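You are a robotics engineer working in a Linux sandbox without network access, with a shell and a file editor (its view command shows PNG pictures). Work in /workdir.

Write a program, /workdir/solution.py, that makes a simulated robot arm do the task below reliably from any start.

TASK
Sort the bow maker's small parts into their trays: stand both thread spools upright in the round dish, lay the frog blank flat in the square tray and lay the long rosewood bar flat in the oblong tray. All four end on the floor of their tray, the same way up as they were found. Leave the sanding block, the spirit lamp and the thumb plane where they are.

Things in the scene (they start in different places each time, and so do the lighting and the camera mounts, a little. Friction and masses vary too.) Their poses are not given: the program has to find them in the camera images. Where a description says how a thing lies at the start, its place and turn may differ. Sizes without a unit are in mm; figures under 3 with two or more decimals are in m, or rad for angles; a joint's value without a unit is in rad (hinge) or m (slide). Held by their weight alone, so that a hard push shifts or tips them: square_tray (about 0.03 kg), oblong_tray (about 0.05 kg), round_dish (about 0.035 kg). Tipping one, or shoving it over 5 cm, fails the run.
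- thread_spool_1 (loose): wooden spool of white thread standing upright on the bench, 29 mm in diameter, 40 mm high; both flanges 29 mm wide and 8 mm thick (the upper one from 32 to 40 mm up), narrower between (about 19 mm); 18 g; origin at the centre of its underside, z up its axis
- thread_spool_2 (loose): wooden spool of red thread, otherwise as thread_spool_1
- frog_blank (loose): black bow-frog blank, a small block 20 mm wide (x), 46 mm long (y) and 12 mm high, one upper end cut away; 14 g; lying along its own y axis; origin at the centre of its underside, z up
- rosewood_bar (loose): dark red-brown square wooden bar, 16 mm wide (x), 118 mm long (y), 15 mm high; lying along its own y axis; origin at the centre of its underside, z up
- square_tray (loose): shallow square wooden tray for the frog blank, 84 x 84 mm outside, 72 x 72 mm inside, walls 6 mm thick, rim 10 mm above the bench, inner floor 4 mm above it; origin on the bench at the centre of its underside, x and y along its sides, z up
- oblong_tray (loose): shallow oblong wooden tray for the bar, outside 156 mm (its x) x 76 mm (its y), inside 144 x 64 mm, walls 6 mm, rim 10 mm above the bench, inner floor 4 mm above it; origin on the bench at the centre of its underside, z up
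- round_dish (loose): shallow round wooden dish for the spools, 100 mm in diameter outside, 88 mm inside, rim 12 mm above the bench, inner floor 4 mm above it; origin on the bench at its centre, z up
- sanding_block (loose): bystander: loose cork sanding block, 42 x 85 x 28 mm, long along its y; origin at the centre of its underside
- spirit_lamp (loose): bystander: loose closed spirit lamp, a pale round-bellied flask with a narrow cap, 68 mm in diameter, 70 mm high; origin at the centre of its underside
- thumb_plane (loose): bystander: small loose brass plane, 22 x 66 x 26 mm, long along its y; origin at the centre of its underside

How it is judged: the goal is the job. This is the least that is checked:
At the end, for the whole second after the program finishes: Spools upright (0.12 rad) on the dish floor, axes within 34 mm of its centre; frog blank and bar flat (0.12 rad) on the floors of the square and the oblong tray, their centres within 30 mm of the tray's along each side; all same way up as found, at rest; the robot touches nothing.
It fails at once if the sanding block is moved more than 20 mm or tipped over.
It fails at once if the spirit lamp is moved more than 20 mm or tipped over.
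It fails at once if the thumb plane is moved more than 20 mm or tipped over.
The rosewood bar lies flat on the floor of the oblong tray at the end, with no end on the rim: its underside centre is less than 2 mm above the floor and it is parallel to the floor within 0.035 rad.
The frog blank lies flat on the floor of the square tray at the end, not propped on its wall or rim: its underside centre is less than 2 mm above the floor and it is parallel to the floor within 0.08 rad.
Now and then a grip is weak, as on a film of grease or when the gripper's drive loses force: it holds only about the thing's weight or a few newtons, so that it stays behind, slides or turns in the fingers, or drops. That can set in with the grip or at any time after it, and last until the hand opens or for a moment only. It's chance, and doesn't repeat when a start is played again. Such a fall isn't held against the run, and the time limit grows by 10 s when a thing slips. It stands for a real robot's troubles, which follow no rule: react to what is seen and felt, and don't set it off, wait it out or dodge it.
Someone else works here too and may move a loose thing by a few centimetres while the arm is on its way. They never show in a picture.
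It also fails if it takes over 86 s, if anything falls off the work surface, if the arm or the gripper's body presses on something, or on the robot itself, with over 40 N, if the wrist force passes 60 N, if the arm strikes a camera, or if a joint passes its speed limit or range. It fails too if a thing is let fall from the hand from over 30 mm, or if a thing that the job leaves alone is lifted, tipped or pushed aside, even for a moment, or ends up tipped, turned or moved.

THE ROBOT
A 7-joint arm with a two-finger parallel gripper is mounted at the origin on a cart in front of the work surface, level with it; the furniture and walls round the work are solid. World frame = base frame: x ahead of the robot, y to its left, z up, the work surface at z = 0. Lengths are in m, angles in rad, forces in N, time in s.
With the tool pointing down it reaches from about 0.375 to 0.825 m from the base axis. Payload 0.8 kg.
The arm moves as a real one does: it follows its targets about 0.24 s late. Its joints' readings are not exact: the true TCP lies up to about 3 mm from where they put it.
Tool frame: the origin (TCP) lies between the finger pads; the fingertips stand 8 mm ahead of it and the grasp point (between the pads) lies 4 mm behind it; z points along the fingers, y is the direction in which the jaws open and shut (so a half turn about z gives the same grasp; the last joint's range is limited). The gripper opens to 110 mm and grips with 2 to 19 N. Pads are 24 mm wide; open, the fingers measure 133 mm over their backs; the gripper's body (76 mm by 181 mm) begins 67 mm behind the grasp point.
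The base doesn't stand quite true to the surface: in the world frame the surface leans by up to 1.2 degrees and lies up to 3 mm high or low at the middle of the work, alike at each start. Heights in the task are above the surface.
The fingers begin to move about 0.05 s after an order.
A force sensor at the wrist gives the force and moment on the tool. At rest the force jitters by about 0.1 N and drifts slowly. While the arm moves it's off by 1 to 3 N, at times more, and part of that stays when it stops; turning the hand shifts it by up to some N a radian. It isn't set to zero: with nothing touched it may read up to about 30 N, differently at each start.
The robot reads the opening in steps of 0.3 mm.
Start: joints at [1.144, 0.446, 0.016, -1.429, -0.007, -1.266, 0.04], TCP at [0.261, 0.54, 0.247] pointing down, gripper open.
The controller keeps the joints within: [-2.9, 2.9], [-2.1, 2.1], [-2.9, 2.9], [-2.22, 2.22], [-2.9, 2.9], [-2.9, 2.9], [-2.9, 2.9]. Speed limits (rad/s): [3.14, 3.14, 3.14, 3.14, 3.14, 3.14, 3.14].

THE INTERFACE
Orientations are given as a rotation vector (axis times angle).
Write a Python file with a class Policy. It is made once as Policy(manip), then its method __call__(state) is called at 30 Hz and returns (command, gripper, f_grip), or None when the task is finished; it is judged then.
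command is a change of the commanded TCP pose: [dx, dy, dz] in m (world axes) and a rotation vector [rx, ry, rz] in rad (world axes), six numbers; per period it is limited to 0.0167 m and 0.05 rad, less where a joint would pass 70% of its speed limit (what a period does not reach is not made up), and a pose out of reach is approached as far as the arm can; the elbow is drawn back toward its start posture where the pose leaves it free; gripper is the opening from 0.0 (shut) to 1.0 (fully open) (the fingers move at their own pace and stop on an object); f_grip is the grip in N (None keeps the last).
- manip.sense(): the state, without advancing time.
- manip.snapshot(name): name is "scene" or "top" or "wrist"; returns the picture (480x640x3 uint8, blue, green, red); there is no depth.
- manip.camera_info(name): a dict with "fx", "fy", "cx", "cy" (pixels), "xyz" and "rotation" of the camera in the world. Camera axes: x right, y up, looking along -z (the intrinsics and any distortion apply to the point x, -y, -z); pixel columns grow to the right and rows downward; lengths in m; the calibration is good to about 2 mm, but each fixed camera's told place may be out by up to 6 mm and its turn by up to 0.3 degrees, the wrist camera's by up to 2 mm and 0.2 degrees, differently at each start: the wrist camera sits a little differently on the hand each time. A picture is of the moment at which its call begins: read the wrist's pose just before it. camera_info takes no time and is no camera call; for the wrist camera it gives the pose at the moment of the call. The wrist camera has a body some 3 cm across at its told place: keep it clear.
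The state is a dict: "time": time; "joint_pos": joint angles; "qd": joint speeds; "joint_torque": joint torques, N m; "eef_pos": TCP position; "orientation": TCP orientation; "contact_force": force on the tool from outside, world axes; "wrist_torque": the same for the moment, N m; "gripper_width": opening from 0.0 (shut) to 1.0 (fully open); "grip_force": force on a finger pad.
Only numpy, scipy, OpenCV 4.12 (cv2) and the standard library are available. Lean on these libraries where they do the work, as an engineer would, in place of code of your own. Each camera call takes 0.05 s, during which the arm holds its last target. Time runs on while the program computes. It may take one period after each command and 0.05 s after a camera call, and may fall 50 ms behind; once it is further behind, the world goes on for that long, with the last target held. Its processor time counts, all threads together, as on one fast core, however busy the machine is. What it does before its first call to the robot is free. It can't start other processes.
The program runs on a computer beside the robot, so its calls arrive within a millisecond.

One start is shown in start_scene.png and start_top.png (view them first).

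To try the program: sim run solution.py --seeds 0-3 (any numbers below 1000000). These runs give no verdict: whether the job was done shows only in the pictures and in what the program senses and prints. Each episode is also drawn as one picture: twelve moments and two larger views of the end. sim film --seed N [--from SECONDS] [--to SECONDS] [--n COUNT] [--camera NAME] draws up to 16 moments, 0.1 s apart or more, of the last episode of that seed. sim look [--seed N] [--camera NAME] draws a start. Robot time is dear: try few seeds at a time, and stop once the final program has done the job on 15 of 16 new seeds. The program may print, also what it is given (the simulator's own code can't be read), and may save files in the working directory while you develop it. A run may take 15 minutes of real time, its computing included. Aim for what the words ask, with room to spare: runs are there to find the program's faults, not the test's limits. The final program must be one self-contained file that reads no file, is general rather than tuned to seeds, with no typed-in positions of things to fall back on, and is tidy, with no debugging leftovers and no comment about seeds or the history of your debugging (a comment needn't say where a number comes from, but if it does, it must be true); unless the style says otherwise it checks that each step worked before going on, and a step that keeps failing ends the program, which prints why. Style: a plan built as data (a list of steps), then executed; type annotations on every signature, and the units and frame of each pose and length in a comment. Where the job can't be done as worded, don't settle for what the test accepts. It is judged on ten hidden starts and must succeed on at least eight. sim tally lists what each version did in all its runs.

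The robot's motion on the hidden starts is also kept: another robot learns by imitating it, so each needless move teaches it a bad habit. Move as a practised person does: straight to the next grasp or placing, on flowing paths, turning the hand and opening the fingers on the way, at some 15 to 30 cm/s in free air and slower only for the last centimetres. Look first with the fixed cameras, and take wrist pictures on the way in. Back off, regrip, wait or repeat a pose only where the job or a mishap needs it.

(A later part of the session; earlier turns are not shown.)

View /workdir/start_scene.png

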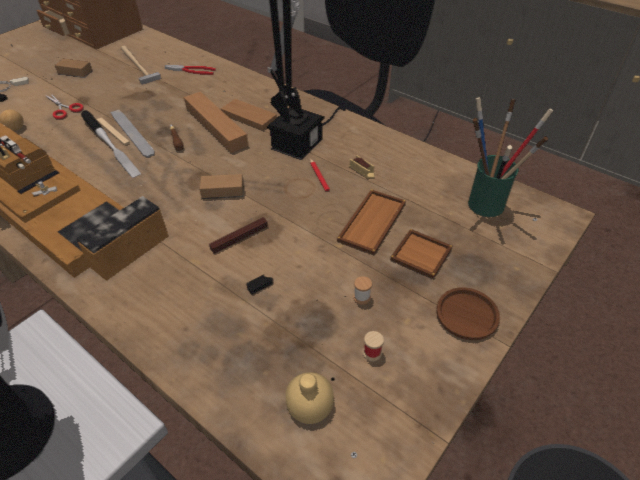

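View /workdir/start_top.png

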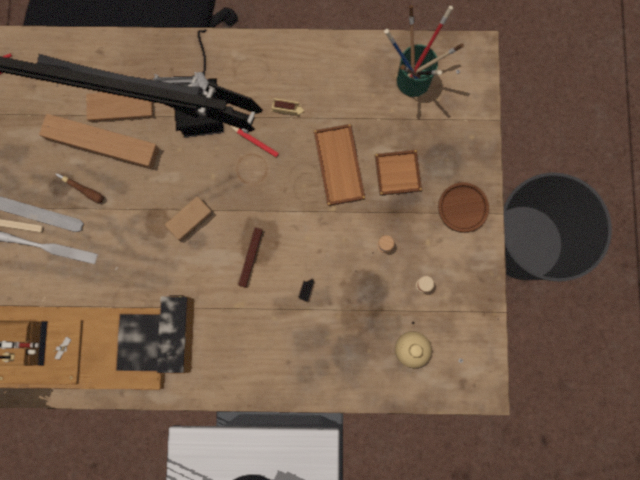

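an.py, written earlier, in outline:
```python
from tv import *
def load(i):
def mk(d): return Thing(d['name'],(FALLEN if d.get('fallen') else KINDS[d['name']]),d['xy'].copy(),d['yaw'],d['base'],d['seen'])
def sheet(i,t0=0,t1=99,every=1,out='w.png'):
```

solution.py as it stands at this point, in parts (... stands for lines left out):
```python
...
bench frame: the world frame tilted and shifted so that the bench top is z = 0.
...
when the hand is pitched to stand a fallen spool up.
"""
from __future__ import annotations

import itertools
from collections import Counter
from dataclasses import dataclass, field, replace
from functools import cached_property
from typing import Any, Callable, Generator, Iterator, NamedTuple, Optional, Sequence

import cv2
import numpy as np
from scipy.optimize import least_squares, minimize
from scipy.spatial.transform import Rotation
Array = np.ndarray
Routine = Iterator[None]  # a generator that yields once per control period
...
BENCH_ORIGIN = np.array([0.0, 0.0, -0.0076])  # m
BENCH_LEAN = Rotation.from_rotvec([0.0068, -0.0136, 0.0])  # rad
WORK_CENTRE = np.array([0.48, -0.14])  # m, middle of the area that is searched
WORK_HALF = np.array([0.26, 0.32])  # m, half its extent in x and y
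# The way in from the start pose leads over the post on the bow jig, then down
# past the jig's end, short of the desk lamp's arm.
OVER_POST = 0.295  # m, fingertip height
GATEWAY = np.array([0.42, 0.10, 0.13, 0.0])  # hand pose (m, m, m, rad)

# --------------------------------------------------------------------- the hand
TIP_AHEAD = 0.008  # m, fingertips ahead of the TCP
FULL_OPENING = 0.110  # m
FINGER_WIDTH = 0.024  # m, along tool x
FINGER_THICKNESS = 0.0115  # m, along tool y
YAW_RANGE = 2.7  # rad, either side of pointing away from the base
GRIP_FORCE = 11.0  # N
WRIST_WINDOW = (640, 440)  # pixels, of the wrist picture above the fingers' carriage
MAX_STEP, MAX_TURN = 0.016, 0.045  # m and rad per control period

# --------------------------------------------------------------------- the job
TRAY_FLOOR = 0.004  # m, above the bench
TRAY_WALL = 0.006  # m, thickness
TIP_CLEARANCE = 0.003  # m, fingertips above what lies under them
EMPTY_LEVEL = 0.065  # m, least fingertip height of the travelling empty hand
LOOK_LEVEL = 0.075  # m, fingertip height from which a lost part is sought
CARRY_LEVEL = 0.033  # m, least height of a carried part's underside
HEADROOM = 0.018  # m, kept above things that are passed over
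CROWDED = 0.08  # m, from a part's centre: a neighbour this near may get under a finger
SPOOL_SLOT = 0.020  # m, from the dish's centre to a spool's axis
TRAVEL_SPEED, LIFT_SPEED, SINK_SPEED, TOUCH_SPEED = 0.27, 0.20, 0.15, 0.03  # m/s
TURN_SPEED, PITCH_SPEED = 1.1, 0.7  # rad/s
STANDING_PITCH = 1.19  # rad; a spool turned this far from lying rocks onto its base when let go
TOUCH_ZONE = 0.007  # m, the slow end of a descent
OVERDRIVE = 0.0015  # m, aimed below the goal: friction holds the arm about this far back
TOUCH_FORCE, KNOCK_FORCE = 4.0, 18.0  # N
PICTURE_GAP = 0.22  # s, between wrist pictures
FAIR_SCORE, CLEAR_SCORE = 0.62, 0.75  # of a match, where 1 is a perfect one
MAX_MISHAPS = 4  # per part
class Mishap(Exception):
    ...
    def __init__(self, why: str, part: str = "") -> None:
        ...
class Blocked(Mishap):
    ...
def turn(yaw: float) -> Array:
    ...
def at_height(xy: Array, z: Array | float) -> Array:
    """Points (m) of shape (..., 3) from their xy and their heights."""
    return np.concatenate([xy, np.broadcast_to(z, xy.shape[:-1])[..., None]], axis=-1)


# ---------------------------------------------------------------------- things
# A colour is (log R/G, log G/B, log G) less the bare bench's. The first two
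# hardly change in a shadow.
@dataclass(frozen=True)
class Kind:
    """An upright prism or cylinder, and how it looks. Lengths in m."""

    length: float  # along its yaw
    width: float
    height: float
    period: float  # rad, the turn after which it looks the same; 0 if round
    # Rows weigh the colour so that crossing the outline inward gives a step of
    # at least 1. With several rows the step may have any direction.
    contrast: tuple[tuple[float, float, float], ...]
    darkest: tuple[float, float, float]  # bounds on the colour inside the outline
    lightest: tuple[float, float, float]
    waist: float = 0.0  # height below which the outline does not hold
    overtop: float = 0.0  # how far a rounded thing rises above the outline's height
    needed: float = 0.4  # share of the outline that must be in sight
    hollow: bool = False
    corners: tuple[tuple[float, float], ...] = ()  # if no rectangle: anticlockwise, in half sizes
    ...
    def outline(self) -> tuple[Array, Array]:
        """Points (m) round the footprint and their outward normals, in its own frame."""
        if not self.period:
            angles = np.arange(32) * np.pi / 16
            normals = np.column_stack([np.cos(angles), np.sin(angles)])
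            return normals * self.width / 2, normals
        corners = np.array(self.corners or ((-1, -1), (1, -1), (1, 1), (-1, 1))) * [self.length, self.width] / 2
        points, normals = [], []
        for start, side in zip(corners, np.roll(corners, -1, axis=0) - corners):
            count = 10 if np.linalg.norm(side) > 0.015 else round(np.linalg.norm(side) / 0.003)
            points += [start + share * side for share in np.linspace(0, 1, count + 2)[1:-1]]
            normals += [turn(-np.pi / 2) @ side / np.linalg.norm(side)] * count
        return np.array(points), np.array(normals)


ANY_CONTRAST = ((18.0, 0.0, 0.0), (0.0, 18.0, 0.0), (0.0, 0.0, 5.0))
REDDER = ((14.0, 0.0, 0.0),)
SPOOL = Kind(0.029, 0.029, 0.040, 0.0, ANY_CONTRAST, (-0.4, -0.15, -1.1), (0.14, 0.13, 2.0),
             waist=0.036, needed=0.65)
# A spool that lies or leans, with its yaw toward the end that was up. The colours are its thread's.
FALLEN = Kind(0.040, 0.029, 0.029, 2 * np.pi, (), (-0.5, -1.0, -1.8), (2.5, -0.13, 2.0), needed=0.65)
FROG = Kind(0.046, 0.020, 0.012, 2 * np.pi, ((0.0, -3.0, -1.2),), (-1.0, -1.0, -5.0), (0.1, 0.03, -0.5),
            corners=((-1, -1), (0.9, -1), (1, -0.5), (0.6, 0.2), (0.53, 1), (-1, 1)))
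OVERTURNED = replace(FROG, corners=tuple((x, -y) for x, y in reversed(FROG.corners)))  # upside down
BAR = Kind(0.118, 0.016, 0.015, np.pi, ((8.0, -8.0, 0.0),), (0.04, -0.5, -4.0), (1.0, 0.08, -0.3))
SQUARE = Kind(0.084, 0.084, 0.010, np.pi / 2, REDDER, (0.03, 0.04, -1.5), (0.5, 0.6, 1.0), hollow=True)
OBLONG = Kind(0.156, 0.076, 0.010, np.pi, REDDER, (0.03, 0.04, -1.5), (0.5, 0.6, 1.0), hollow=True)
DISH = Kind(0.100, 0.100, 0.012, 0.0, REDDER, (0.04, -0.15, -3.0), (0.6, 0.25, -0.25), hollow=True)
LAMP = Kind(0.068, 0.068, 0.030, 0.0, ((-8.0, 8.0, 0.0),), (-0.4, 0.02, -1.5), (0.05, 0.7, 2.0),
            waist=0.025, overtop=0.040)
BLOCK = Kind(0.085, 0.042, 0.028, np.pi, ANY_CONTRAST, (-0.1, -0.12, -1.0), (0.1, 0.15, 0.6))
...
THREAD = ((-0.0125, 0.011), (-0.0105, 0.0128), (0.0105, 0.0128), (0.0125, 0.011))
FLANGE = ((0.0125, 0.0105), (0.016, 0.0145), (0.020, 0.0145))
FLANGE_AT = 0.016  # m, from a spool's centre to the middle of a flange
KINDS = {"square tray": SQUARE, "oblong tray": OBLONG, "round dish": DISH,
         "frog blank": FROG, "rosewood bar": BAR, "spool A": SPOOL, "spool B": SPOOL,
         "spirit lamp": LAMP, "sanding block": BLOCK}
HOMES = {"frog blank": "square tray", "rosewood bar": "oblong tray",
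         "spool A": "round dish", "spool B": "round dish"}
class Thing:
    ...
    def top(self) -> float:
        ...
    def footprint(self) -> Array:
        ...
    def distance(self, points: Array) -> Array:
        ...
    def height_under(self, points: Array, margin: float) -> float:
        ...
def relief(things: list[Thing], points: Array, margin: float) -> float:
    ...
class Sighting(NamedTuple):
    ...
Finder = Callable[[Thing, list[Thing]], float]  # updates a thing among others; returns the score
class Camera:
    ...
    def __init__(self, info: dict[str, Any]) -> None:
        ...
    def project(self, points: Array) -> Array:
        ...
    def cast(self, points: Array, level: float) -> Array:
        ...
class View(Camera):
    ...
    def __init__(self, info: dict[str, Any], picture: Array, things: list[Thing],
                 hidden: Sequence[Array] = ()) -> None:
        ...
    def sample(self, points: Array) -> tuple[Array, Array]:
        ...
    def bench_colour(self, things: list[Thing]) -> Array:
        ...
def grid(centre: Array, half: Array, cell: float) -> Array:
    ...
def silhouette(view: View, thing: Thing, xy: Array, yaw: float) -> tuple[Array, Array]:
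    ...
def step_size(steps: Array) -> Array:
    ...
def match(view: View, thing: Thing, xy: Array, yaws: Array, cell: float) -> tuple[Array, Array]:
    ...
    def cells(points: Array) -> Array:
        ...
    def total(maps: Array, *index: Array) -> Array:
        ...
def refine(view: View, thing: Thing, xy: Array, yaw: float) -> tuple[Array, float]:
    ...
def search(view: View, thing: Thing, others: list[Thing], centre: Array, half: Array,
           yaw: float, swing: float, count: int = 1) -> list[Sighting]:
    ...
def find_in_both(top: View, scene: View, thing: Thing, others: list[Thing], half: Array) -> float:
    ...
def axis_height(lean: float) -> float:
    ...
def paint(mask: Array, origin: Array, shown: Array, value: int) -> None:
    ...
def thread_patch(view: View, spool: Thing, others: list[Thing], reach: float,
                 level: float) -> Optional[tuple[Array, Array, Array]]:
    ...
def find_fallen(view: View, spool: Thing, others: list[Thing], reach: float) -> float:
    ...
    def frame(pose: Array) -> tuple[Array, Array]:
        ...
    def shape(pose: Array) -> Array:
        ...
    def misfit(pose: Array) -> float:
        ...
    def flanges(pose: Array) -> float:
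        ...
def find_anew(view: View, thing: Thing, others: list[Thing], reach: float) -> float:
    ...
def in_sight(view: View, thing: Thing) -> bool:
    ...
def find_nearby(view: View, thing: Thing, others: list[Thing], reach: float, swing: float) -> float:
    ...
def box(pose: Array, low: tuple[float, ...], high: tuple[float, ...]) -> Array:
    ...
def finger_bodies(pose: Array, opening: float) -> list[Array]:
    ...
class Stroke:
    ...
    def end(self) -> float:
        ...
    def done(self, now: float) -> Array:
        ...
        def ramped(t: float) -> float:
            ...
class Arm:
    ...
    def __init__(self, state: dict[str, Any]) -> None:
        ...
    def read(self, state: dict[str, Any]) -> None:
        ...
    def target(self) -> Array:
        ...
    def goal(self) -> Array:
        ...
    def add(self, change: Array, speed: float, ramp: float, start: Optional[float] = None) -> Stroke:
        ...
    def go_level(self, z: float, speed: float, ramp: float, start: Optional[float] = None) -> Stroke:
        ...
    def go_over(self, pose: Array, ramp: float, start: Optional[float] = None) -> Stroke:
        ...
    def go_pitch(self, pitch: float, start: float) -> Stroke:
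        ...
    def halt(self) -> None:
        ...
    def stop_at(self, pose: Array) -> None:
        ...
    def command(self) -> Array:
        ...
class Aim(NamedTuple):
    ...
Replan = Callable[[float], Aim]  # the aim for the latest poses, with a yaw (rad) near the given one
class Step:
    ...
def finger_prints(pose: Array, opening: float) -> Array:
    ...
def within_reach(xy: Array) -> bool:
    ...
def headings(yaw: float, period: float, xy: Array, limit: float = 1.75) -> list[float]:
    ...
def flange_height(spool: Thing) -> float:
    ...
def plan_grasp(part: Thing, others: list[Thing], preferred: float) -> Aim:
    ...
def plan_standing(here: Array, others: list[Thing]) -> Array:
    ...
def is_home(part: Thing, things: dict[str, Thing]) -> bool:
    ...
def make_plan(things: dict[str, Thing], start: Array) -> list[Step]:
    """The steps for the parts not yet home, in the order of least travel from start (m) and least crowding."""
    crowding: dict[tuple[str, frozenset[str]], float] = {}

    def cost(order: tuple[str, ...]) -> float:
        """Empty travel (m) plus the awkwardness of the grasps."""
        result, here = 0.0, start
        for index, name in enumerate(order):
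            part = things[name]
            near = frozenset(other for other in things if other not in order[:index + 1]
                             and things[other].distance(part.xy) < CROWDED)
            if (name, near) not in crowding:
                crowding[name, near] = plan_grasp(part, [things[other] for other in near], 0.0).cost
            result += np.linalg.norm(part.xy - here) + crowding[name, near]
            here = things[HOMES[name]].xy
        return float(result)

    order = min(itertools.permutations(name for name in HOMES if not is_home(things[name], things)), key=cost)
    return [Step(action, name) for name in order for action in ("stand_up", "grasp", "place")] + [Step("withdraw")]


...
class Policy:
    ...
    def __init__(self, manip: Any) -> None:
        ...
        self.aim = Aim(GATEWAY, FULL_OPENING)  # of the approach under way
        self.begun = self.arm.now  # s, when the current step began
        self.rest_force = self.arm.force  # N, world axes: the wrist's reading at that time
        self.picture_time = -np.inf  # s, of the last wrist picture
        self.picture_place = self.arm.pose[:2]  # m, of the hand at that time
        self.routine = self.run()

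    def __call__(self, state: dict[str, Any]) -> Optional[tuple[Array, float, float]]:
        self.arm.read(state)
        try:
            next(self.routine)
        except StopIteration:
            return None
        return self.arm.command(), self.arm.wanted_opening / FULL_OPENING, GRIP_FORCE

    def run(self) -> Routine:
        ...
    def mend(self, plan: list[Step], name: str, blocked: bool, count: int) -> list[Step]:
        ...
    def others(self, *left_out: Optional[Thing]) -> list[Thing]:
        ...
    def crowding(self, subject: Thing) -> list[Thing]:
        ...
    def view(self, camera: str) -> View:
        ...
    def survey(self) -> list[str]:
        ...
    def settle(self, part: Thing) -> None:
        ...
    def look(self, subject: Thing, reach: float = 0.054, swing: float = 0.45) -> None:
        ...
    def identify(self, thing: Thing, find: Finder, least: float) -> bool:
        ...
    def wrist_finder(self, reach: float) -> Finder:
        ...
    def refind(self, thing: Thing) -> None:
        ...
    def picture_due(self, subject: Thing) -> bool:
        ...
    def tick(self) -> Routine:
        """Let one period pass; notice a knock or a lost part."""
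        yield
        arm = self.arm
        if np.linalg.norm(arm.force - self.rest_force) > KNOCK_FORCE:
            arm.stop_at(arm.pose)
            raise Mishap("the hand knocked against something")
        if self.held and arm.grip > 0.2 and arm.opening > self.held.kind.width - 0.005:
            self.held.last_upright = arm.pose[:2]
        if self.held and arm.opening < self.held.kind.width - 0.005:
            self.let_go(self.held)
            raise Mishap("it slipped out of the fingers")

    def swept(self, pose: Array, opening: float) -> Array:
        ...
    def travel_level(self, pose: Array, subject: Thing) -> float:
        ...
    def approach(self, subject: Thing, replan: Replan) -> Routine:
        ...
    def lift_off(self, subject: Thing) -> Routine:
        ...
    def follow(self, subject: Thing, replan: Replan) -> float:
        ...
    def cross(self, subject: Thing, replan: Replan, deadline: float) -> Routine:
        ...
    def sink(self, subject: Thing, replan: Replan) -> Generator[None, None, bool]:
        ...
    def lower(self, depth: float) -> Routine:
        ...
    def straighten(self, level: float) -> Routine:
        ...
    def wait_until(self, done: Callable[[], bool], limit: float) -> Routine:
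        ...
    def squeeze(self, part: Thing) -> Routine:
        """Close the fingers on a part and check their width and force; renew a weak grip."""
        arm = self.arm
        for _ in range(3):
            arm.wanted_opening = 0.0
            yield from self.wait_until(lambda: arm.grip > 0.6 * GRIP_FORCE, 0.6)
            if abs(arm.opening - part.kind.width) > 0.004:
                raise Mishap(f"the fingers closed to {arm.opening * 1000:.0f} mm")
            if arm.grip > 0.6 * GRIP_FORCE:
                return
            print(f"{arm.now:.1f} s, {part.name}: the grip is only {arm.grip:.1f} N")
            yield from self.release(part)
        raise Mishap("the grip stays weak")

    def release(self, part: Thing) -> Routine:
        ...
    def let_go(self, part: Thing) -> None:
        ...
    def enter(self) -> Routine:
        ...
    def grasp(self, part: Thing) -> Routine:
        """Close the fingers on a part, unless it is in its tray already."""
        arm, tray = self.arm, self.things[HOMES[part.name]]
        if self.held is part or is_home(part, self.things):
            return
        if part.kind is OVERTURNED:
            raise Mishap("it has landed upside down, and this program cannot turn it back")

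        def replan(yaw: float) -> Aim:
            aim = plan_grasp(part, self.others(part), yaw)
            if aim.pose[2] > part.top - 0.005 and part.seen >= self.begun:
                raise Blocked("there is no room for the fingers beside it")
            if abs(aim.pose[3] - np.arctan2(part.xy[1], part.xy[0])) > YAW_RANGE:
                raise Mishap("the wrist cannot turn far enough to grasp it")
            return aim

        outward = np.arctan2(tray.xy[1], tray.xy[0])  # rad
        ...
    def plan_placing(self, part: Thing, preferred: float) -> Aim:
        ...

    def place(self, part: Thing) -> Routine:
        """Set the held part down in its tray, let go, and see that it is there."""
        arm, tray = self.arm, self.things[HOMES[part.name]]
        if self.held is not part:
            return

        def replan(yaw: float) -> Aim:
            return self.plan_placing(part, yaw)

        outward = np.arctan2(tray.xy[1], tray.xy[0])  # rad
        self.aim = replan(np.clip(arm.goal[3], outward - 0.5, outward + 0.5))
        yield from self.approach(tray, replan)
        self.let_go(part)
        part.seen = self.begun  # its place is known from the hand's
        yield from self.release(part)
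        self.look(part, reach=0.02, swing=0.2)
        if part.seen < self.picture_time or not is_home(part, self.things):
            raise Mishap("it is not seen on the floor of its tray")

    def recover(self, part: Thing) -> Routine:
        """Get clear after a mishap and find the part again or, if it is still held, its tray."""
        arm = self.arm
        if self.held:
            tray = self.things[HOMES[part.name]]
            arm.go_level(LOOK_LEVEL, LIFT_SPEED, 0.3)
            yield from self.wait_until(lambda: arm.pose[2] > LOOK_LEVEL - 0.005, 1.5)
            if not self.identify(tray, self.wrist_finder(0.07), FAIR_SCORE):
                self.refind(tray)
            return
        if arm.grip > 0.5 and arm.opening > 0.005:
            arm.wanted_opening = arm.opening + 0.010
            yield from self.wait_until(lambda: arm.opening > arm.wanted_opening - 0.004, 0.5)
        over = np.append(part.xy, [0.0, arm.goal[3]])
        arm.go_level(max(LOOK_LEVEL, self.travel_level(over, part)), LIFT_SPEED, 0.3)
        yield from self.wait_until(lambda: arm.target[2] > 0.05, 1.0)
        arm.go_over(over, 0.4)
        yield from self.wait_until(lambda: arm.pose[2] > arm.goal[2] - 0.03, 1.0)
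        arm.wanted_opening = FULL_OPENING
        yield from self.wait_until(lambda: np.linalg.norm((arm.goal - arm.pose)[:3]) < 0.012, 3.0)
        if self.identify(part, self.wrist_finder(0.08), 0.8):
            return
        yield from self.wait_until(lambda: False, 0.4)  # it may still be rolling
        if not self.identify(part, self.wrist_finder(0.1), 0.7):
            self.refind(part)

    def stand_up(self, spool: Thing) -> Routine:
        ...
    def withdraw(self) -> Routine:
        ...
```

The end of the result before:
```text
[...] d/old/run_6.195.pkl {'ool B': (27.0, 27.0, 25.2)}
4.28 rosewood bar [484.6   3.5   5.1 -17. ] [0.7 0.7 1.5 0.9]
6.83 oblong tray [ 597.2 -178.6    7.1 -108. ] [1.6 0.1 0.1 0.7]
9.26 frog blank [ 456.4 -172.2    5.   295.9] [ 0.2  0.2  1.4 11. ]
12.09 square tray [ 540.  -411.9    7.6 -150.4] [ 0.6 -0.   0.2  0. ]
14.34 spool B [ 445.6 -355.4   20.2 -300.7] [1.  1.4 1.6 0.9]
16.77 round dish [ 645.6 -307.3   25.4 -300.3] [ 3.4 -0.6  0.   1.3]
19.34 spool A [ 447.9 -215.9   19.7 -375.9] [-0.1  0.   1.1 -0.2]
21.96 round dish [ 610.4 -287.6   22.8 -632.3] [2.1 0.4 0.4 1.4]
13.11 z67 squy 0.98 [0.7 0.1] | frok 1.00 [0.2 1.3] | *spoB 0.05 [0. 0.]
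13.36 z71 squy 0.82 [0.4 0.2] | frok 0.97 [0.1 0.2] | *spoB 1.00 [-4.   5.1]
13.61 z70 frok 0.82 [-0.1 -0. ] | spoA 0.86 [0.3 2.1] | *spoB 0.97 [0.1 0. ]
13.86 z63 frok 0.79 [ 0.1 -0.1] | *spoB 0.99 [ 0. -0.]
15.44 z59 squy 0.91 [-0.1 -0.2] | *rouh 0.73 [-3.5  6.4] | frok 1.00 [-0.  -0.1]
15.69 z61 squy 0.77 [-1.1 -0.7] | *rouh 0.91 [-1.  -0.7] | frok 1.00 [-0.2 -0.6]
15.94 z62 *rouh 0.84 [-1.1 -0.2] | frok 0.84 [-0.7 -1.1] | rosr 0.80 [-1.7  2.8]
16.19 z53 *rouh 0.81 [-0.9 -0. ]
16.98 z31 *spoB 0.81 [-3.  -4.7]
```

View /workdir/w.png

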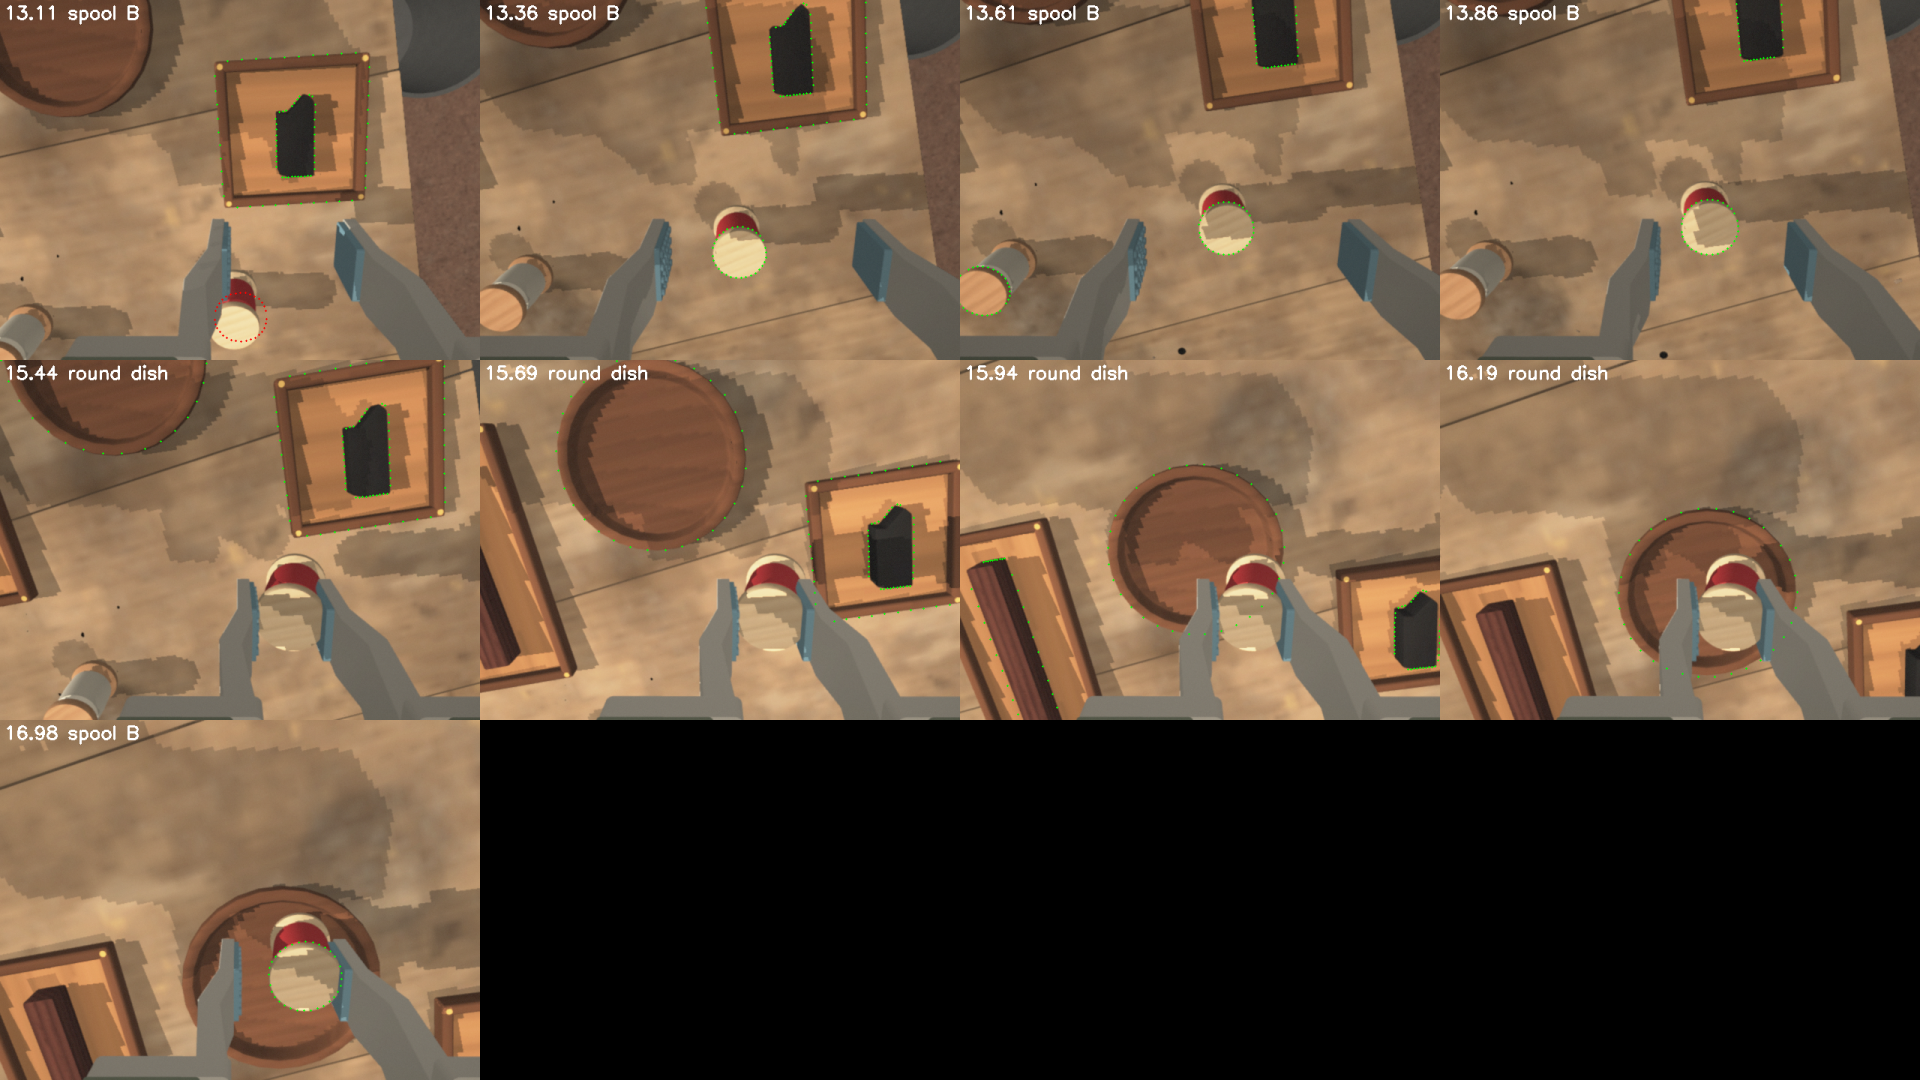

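```bash
cd /workdir && python3 - <<'E'
s=open('solution.py').read()
def rep(a,b):
    global s
    assert s.count(a)==1,(a,s.count(a)); s=s.replace(a,b)
rep("""    hollow: bool = False
""","""    play: float = 0.004  # how much less than its width the fingers may read on it
    hollow: bool = False
""")
rep("waist=0.036, needed=0.65)","waist=0.036, needed=0.65, play=0.007)")
rep("(2.5, -0.13, 2.0), needed=0.65)","(2.5, -0.13, 2.0),\n              needed=0.65, play=0.007)")
rep("""        if self.held and arm.grip > 0.2 and arm.opening > self.held.kind.width - 0.005:
            self.held.last_upright = arm.pose[:2]
        if self.held and arm.opening < self.held.kind.width - 0.005:
""","""        if self.held and arm.grip > 0.2 and arm.opening > SHUT:
            self.held.last_upright = arm.pose[:2]
        elif self.held and arm.opening < self.held.kind.width - self.held.kind.play:
""")
rep("if arm.grip > 0.5 and arm.opening > 0.005:","if arm.grip > 0.5 and arm.opening > SHUT:")
rep("FULL_OPENING = 0.110  # m\n","FULL_OPENING = 0.110  # m\nSHUT = 0.008  # m, an opening below which the fingers hold nothing\n")
rep("if abs(arm.opening - part.kind.width) > 0.004:","if not -part.kind.play < arm.opening - part.kind.width < 0.004:")
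rep("""    return [Step(action, name) for name in order for action in ("stand_up", "grasp", "place")] + [Step("withdraw")]
""","""    plan = []
    for name in order:
        if things[name].kind is FALLEN:
            plan.append(Step("stand_up", name))
        plan += [Step("grasp", name), Step("place", name)]
    return [*plan, Step("withdraw")]
""")
rep("""tuple[Array, float, float]]:
        self.arm.read(state)""","""tuple[Array, float, float]]:
        \"\"\"The TCP's change of pose (m, rad; world axes), the opening (0 to 1) and the grip (N).\"\"\"
        self.arm.read(state)""")
rep("""        def replan(yaw: float) -> Aim:
            aim = plan_grasp""","""        def replan(yaw: float) -> Aim:
            \"\"\"The grasp near a yaw (rad), if there is one that can be made.\"\"\"
            aim = plan_grasp""")
rep("""        def replan(yaw: float) -> Aim:
            return self.plan_placing(part, yaw)

""","")
rep("""        self.aim = replan(np.clip(arm.goal[3], outward - 0.5, outward + 0.5))""","""        replan = partial(self.plan_placing, part)
        self.aim = replan(np.clip(arm.goal[3], outward - 0.5, outward + 0.5))""")
rep("import cached_property","import cached_property, partial")
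open('solution.py','w').write(s)
E
grep -n -A8 "if self.held is not part" solution.py; python3 -m pyflakes solution.py; awk 'length>115{print FILENAME": "FNR": "length}' solution.py; python3 mk.py && sim run inj.py --seeds 12,14 | tee out.txt | cut -c1-220
```

```text
1156:        if self.held is not part:
1157-            return
1158-
1159-        outward = np.arctan2(tray.xy[1], tray.xy[0])  # rad
1160-        replan = partial(self.plan_placing, part)
1161-        self.aim = replan(np.clip(arm.goal[3], outward - 0.5, outward + 0.5))
1162-        yield from self.approach(tray, replan)
1163-        self.let_go(part)
1164-        part.seen = self.begun  # its place is known from the hand's
solution.py: 496: 128
solution.py: 920: 135
seed 12: ran (28.25 s, 1.08 s of it while the program computed)
  peaks (forces smoothed over 0.04 s; joint_speed as a share of its limit): {'wrist_N': 8.01, 'joint_speed': 0.26}
  printed:
    id 6.195
    survey 0.73 [0.99, 0.97, 0.99, 0.92, 0.86, 1.0, 1.0, 0.98, 0.94]
    inject spool B 5.58 [ 474.  -48.   47. -311.]
    6.0 s, place spool B: it slipped out of the fingers
    identify spool B [0.9 0. ] [(array([ 0.487, -0.06 ]), np.float64(-0.31), 0.0), (array([ 0.481, -0.07 ]), np.float64(-0.31), 0.0)]
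    inject frog blank 15.57 [ 617. -276.   20. -129.]
    inject rosewood bar 20.03 [ 624. -128.   40. -141.]
    20.4 s, place rosewood bar: it slipped out of the fingers
    identify rosewood bar [1.] [(array([ 0.647, -0.135]), np.float64(-0.15), 0.0)]
    inject spool A 25.15 [ 518. -376.   49. -464.]
    26.5 s: all four parts are in their trays.
seed 14: ran (45.5 s, 1.83 s of it while the program computed)
  peaks (forces smoothed over 0.04 s; joint_speed as a share of its limit): {'wrist_N': 8.75, 'joint_speed': 0.33}
  printed:
    id 9.889
    survey 0.80 [0.98, 0.99, 0.98, 0.82, 0.82, 0.98, 0.97, 0.92, 0.94]
    inject rosewood bar 6.08 [ 513. -104.   62.  -76.]
    6.5 s, place rosewood bar: it slipped out of the fingers
    identify rosewood bar [0.97] [(array([ 0.554, -0.151]), np.float64(-0.14), 0.0)]
    inject frog blank 16.82 [ 613. -127.   63.  157.]
    17.2 s, place frog blank: it slipped out of the fingers
    identify frog blank [0.81 0.67] [(array([ 0.647, -0.11 ]), np.float64(0.3), 0.0), (array([ 0.647, -0.11 ]), np.float64(0.3), 0.0)]
    inject spool A 21.63 [ 551. -301.   55. -153.]
    22.0 s, place spool A: it slipped out of the fingers
    identify spool A [0.42 0.  ] [(array([ 0.578, -0.29 ]), np.float64(-0.15), 0.0), (array([ 0.554, -0.308]), np.float64(-0.15), 0.0)]
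    identify spool A [0.64 0.89] [(array([ 0.645, -0.258]), np.float64(-0.15), 0.0), (array([ 0.553, -0.37 ]), np.float64(4.38), 0.0)]
    inject spool B 40.92 [  529.  -323.    54. -1072.]
    41.1 s, place spool B: it came down on something
    identify round dish [0.84] [(array([ 0.55 , -0.349]), np.float64(-0.0), 0.0)]
    42.0 s, place spool B: it slipped out of the fingers
    identify spool B [0.49 0.91] [(array([ 0.528, -0.345]), np.float64(-1.11), 0.0), (array([ 0.554, -0.336]), np.float64(5.22), 0.0)]
    42.1 s, stand_up spool B: there is no room for the fingers beside it
    identify spool B [0.57 0.92] [(array([ 0.53 , -0.346]), np.float64(0.54), 0.0), (array([ 0.554, -0.333]), np.float64(0.52), 0.0)]
    42.8 s, stand_up spool B: there is no room for the fingers beside it
    identify spool B [0.57 0.94] [(array([ 0.56 , -0.338]), np.float64(0.5), 0.0), (array([ 0.554, -0.333]), np.float64(0.46), 0.0)]
    43.1 s, stand_up spool B: there is no room for the fingers beside it
    Stopped: this step keeps failing.
seed 12 drawn, picture: /workdir/pics/film_63_12.png
seed 14 drawn, picture: /workdir/pics/film_63_14.png
2 run
```

```bash
cd /workdir && python3 an.py 9.889 38 44 | cut -c1-160; python3 -c "
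from an import *
log,pics,ev=load('9.889')
for l in log:
    s=l[0]
    if 40.8<s['time']<42.2: print('%.2f w%.1f g%.1f'%(s['time'],s['gripper_width']*110,s['grip_force']),(l[1]*1000).round(),l[4],l[3],np.round(s['contact_force'],1))
"
```

View /workdir/pics/film_63_14.png

View /workdir/w.png

```text
4.82 rosewood bar [ 446.8  -45.8    5.  -160.4] [ 0.9  0.1  1.4 -0.7]
9.35 rosewood bar [ 554.1 -150.2    5.1 -137.2] [ 0.8  0.4  1.5 -2.1]
11.87 oblong tray [ 649.  -227.2    7.4   93.6] [ 0.7  0.3  0.4 -0.9]
15.05 frog blank [ 406.3 -192.6    4.8 -326.8] [ 0.   0.1  1.2 -2.7]
19.97 spool A [ 468.4 -122.8   19.6 -149.9] [ 0.1  0.4  1.  -0.2]
25.98 spool A [  547.2  -385.6    16.6 -1929.4] [ 0.7 -0.3  1.   6.3]
34.38 spool A [  510.9  -216.1    20.1 -1290.3] [0.2 0.1 1.5 0.3]
36.78 round dish [  559.1  -365.8    22.5 -1064.3] [ 0.8 -0.7  0.2 -0.6]
39.52 spool B [ 437.6 -261.    19.7 -814.5] [0.1 0.4 1.1 0.1]
38.10 z73 rouh 0.84 [ 1.7 -2.2] | *spoB 0.74 [-0.8 -0.1]
38.35 z73 *spoB 1.00 [ 0.4 -0.3]
38.60 z82 *spoB 0.94 [ 0. -0.]
38.85 z84 *spoB 0.94 [-0. -0.]
39.10 z55 *spoB 0.99 [ 0.  -0.1]
40.48 z55 *rouh 0.67 [-0.2  0.1]
40.73 z60 *rouh 0.83 [0.2 0.1] | spoA 0.98 [-0.1  0.2]
40.98 z56 *rouh 0.87 [-0.7  1.4] | spoA 1.00 [ 0.3 -0. ]
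41.73 z76 
41.78 z78 *rouh 0.84 [-0.  0.] | rosr 0.80 [-0.1 -0.1] | spoA 1.00 [-0.2 -0. ]
42.00 z80 
42.05 z80 rouh 0.87 [ 0.1 -0.1] | spoA 1.00 [0.  0.1] | *spoB 0.93 [-0.   2.8]
42.13 z80 
42.28 z79 rouh 0.86 [-0.1  0. ] | spoA 1.00 [-0. -0.] | *spoB 0.94 [ 0.5 -0.4]
42.53 z78 rouh 0.80 [ 0.  -0.1] | spoA 0.99 [ 0.  -0.1] | *spoB 0.93 [-0.3 -0.1]
42.78 z72 rouh 0.97 [-0.2 -0.9] | spoA 1.00 [ 0.6 -0.8] | *spoB 0.93 [ 0.4 -0.1]
42.83 z72 
43.02 z72 rouh 1.00 [ 0.1 -0.4] | spoA 1.00 [-0.7  0.3] | *spoB 0.93 [-0.3 -0.3]
40.82 w26.4 g11.0 [  516.  -314.    55. -1037.] spool B 0.0 [ 9.2  7.  -5.3]
40.85 w26.4 g11.0 [  521.  -317.    55. -1050.] spool B 0.0 [ 9.5  7.3 -4.8]
40.88 w26.4 g11.0 [  525.  -320.    54. -1062.] spool B 0.0 [10.   8.2 -3.8]
40.92 w26.4 g11.0 [  529.  -323.    54. -1072.] spool B 0.032 [10.8  8.1 -4. ]
40.95 w26.4 g11.0 [  532.  -325.    52. -1080.] spool B 0.032 [10.5  7.9 -3.6]
40.98 w27.0 g0.2 [  537.  -328.    48. -1095.] spool B 0.032 [10.1  7.7 -3.3]
41.07 w31.0 g0.0 [  538.  -328.    45. -1100.] spool B 0.032 [ 9.4  7.9 -4.5]
41.10 w31.6 g6.9 [  539.  -329.    43. -1104.] spool B 0.032 [ 8.9 10.7  6.8]
41.13 w31.9 g2.3 [  542.  -330.    42. -1107.] spool B 0.032 [12.6  8.5  1.3]
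41.17 w31.9 g0.1 [  542.  -331.    40. -1110.] spool B 0.032 [10.6  6.8 -4.3]
41.20 w31.9 g0.0 [  542.  -330.    37. -1111.] spool B 0.032 [ 9.9  8.9 -6. ]
41.23 w31.9 g0.1 [  542.  -330.    37. -1112.] spool B 0.032 [10.1  7.2 -5.3]
41.27 w31.9 g0.0 [  541.  -330.    37. -1112.] spool B 0.032 [10.5  8.  -4.5]
41.30 w31.9 g0.0 [  540.  -330.    37. -1111.] spool B 0.032 [ 9.7  7.9 -5. ]
41.33 w31.9 g0.0 [  540.  -329.    37. -1111.] spool B 0.032 [10.2  8.1 -5.1]
41.37 w31.9 g0.0 [  539.  -329.    38. -1111.] spool B 0.032 [ 9.8  8.2 -5.6]
41.40 w31.9 g0.0 [  539.  -329.    40. -1110.] spool B 0.032 [ 9.7  8.  -5.8]
41.43 w31.9 g0.0 [  539.  -329.    42. -1110.] spool B 0.032 [10.2  8.1 -5.5]
41.47 w31.9 g0.0 [  539.  -330.    45. -1110.] spool B 0.032 [ 9.8  8.7 -5.5]
41.50 w31.9 g0.0 [  539.  -330.    49. -1110.] spool B 0.032 [10.2  9.  -5.1]
41.53 w31.9 g0.0 [  539.  -330.    53. -1110.] spool B 0.032 [ 9.9  7.6 -4.2]
41.57 w31.9 g0.0 [  540.  -331.    57. -1109.] spool B 0.032 [ 9.6  7.9 -3.8]
41.60 w31.9 g0.0 [  540.  -331.    61. -1109.] spool B 0.032 [ 9.9  7.4 -3.6]
41.63 w31.9 g0.0 [  541.  -331.    64. -1108.] spool B 0.032 [10.1  7.3 -4.1]
41.67 w31.9 g0.0 [  541.  -331.    67. -1108.] spool B 0.032 [10.3  7.5 -5. ]
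41.70 w31.9 g0.0 [  541.  -331.    69. -1108.] spool B 0.032 [10.3  7.2 -4.6]
41.73 w31.9 g0.0 [  541.  -330.    73. -1107.] spool B 0.0 [ 9.9  7.8 -4.2]
41.87 w31.9 g0.0 [  541.  -330.    74. -1107.] spool B 0.0 [ 9.7  7.7 -4.5]
41.90 w31.6 g0.0 [  541.  -330.    74. -1107.] spool B 0.0 [10.   7.6 -4.5]
41.93 w28.8 g0.0 [  541.  -330.    74. -1107.] spool B 0.0 [ 9.9  7.8 -4.4]
41.97 w25.2 g0.0 [  541.  -330.    75. -1107.] spool B 0.0 [ 9.9  7.7 -4.4]
42.00 w20.9 g0.0 [  542.  -331.    74. -1108.] None 0.11 [ 9.8  7.9 -4.5]
42.13 w3.6 g0.0 [  543.  -331.    73. -1108.] None 0.11 [ 9.7  7.6 -4.5]
```

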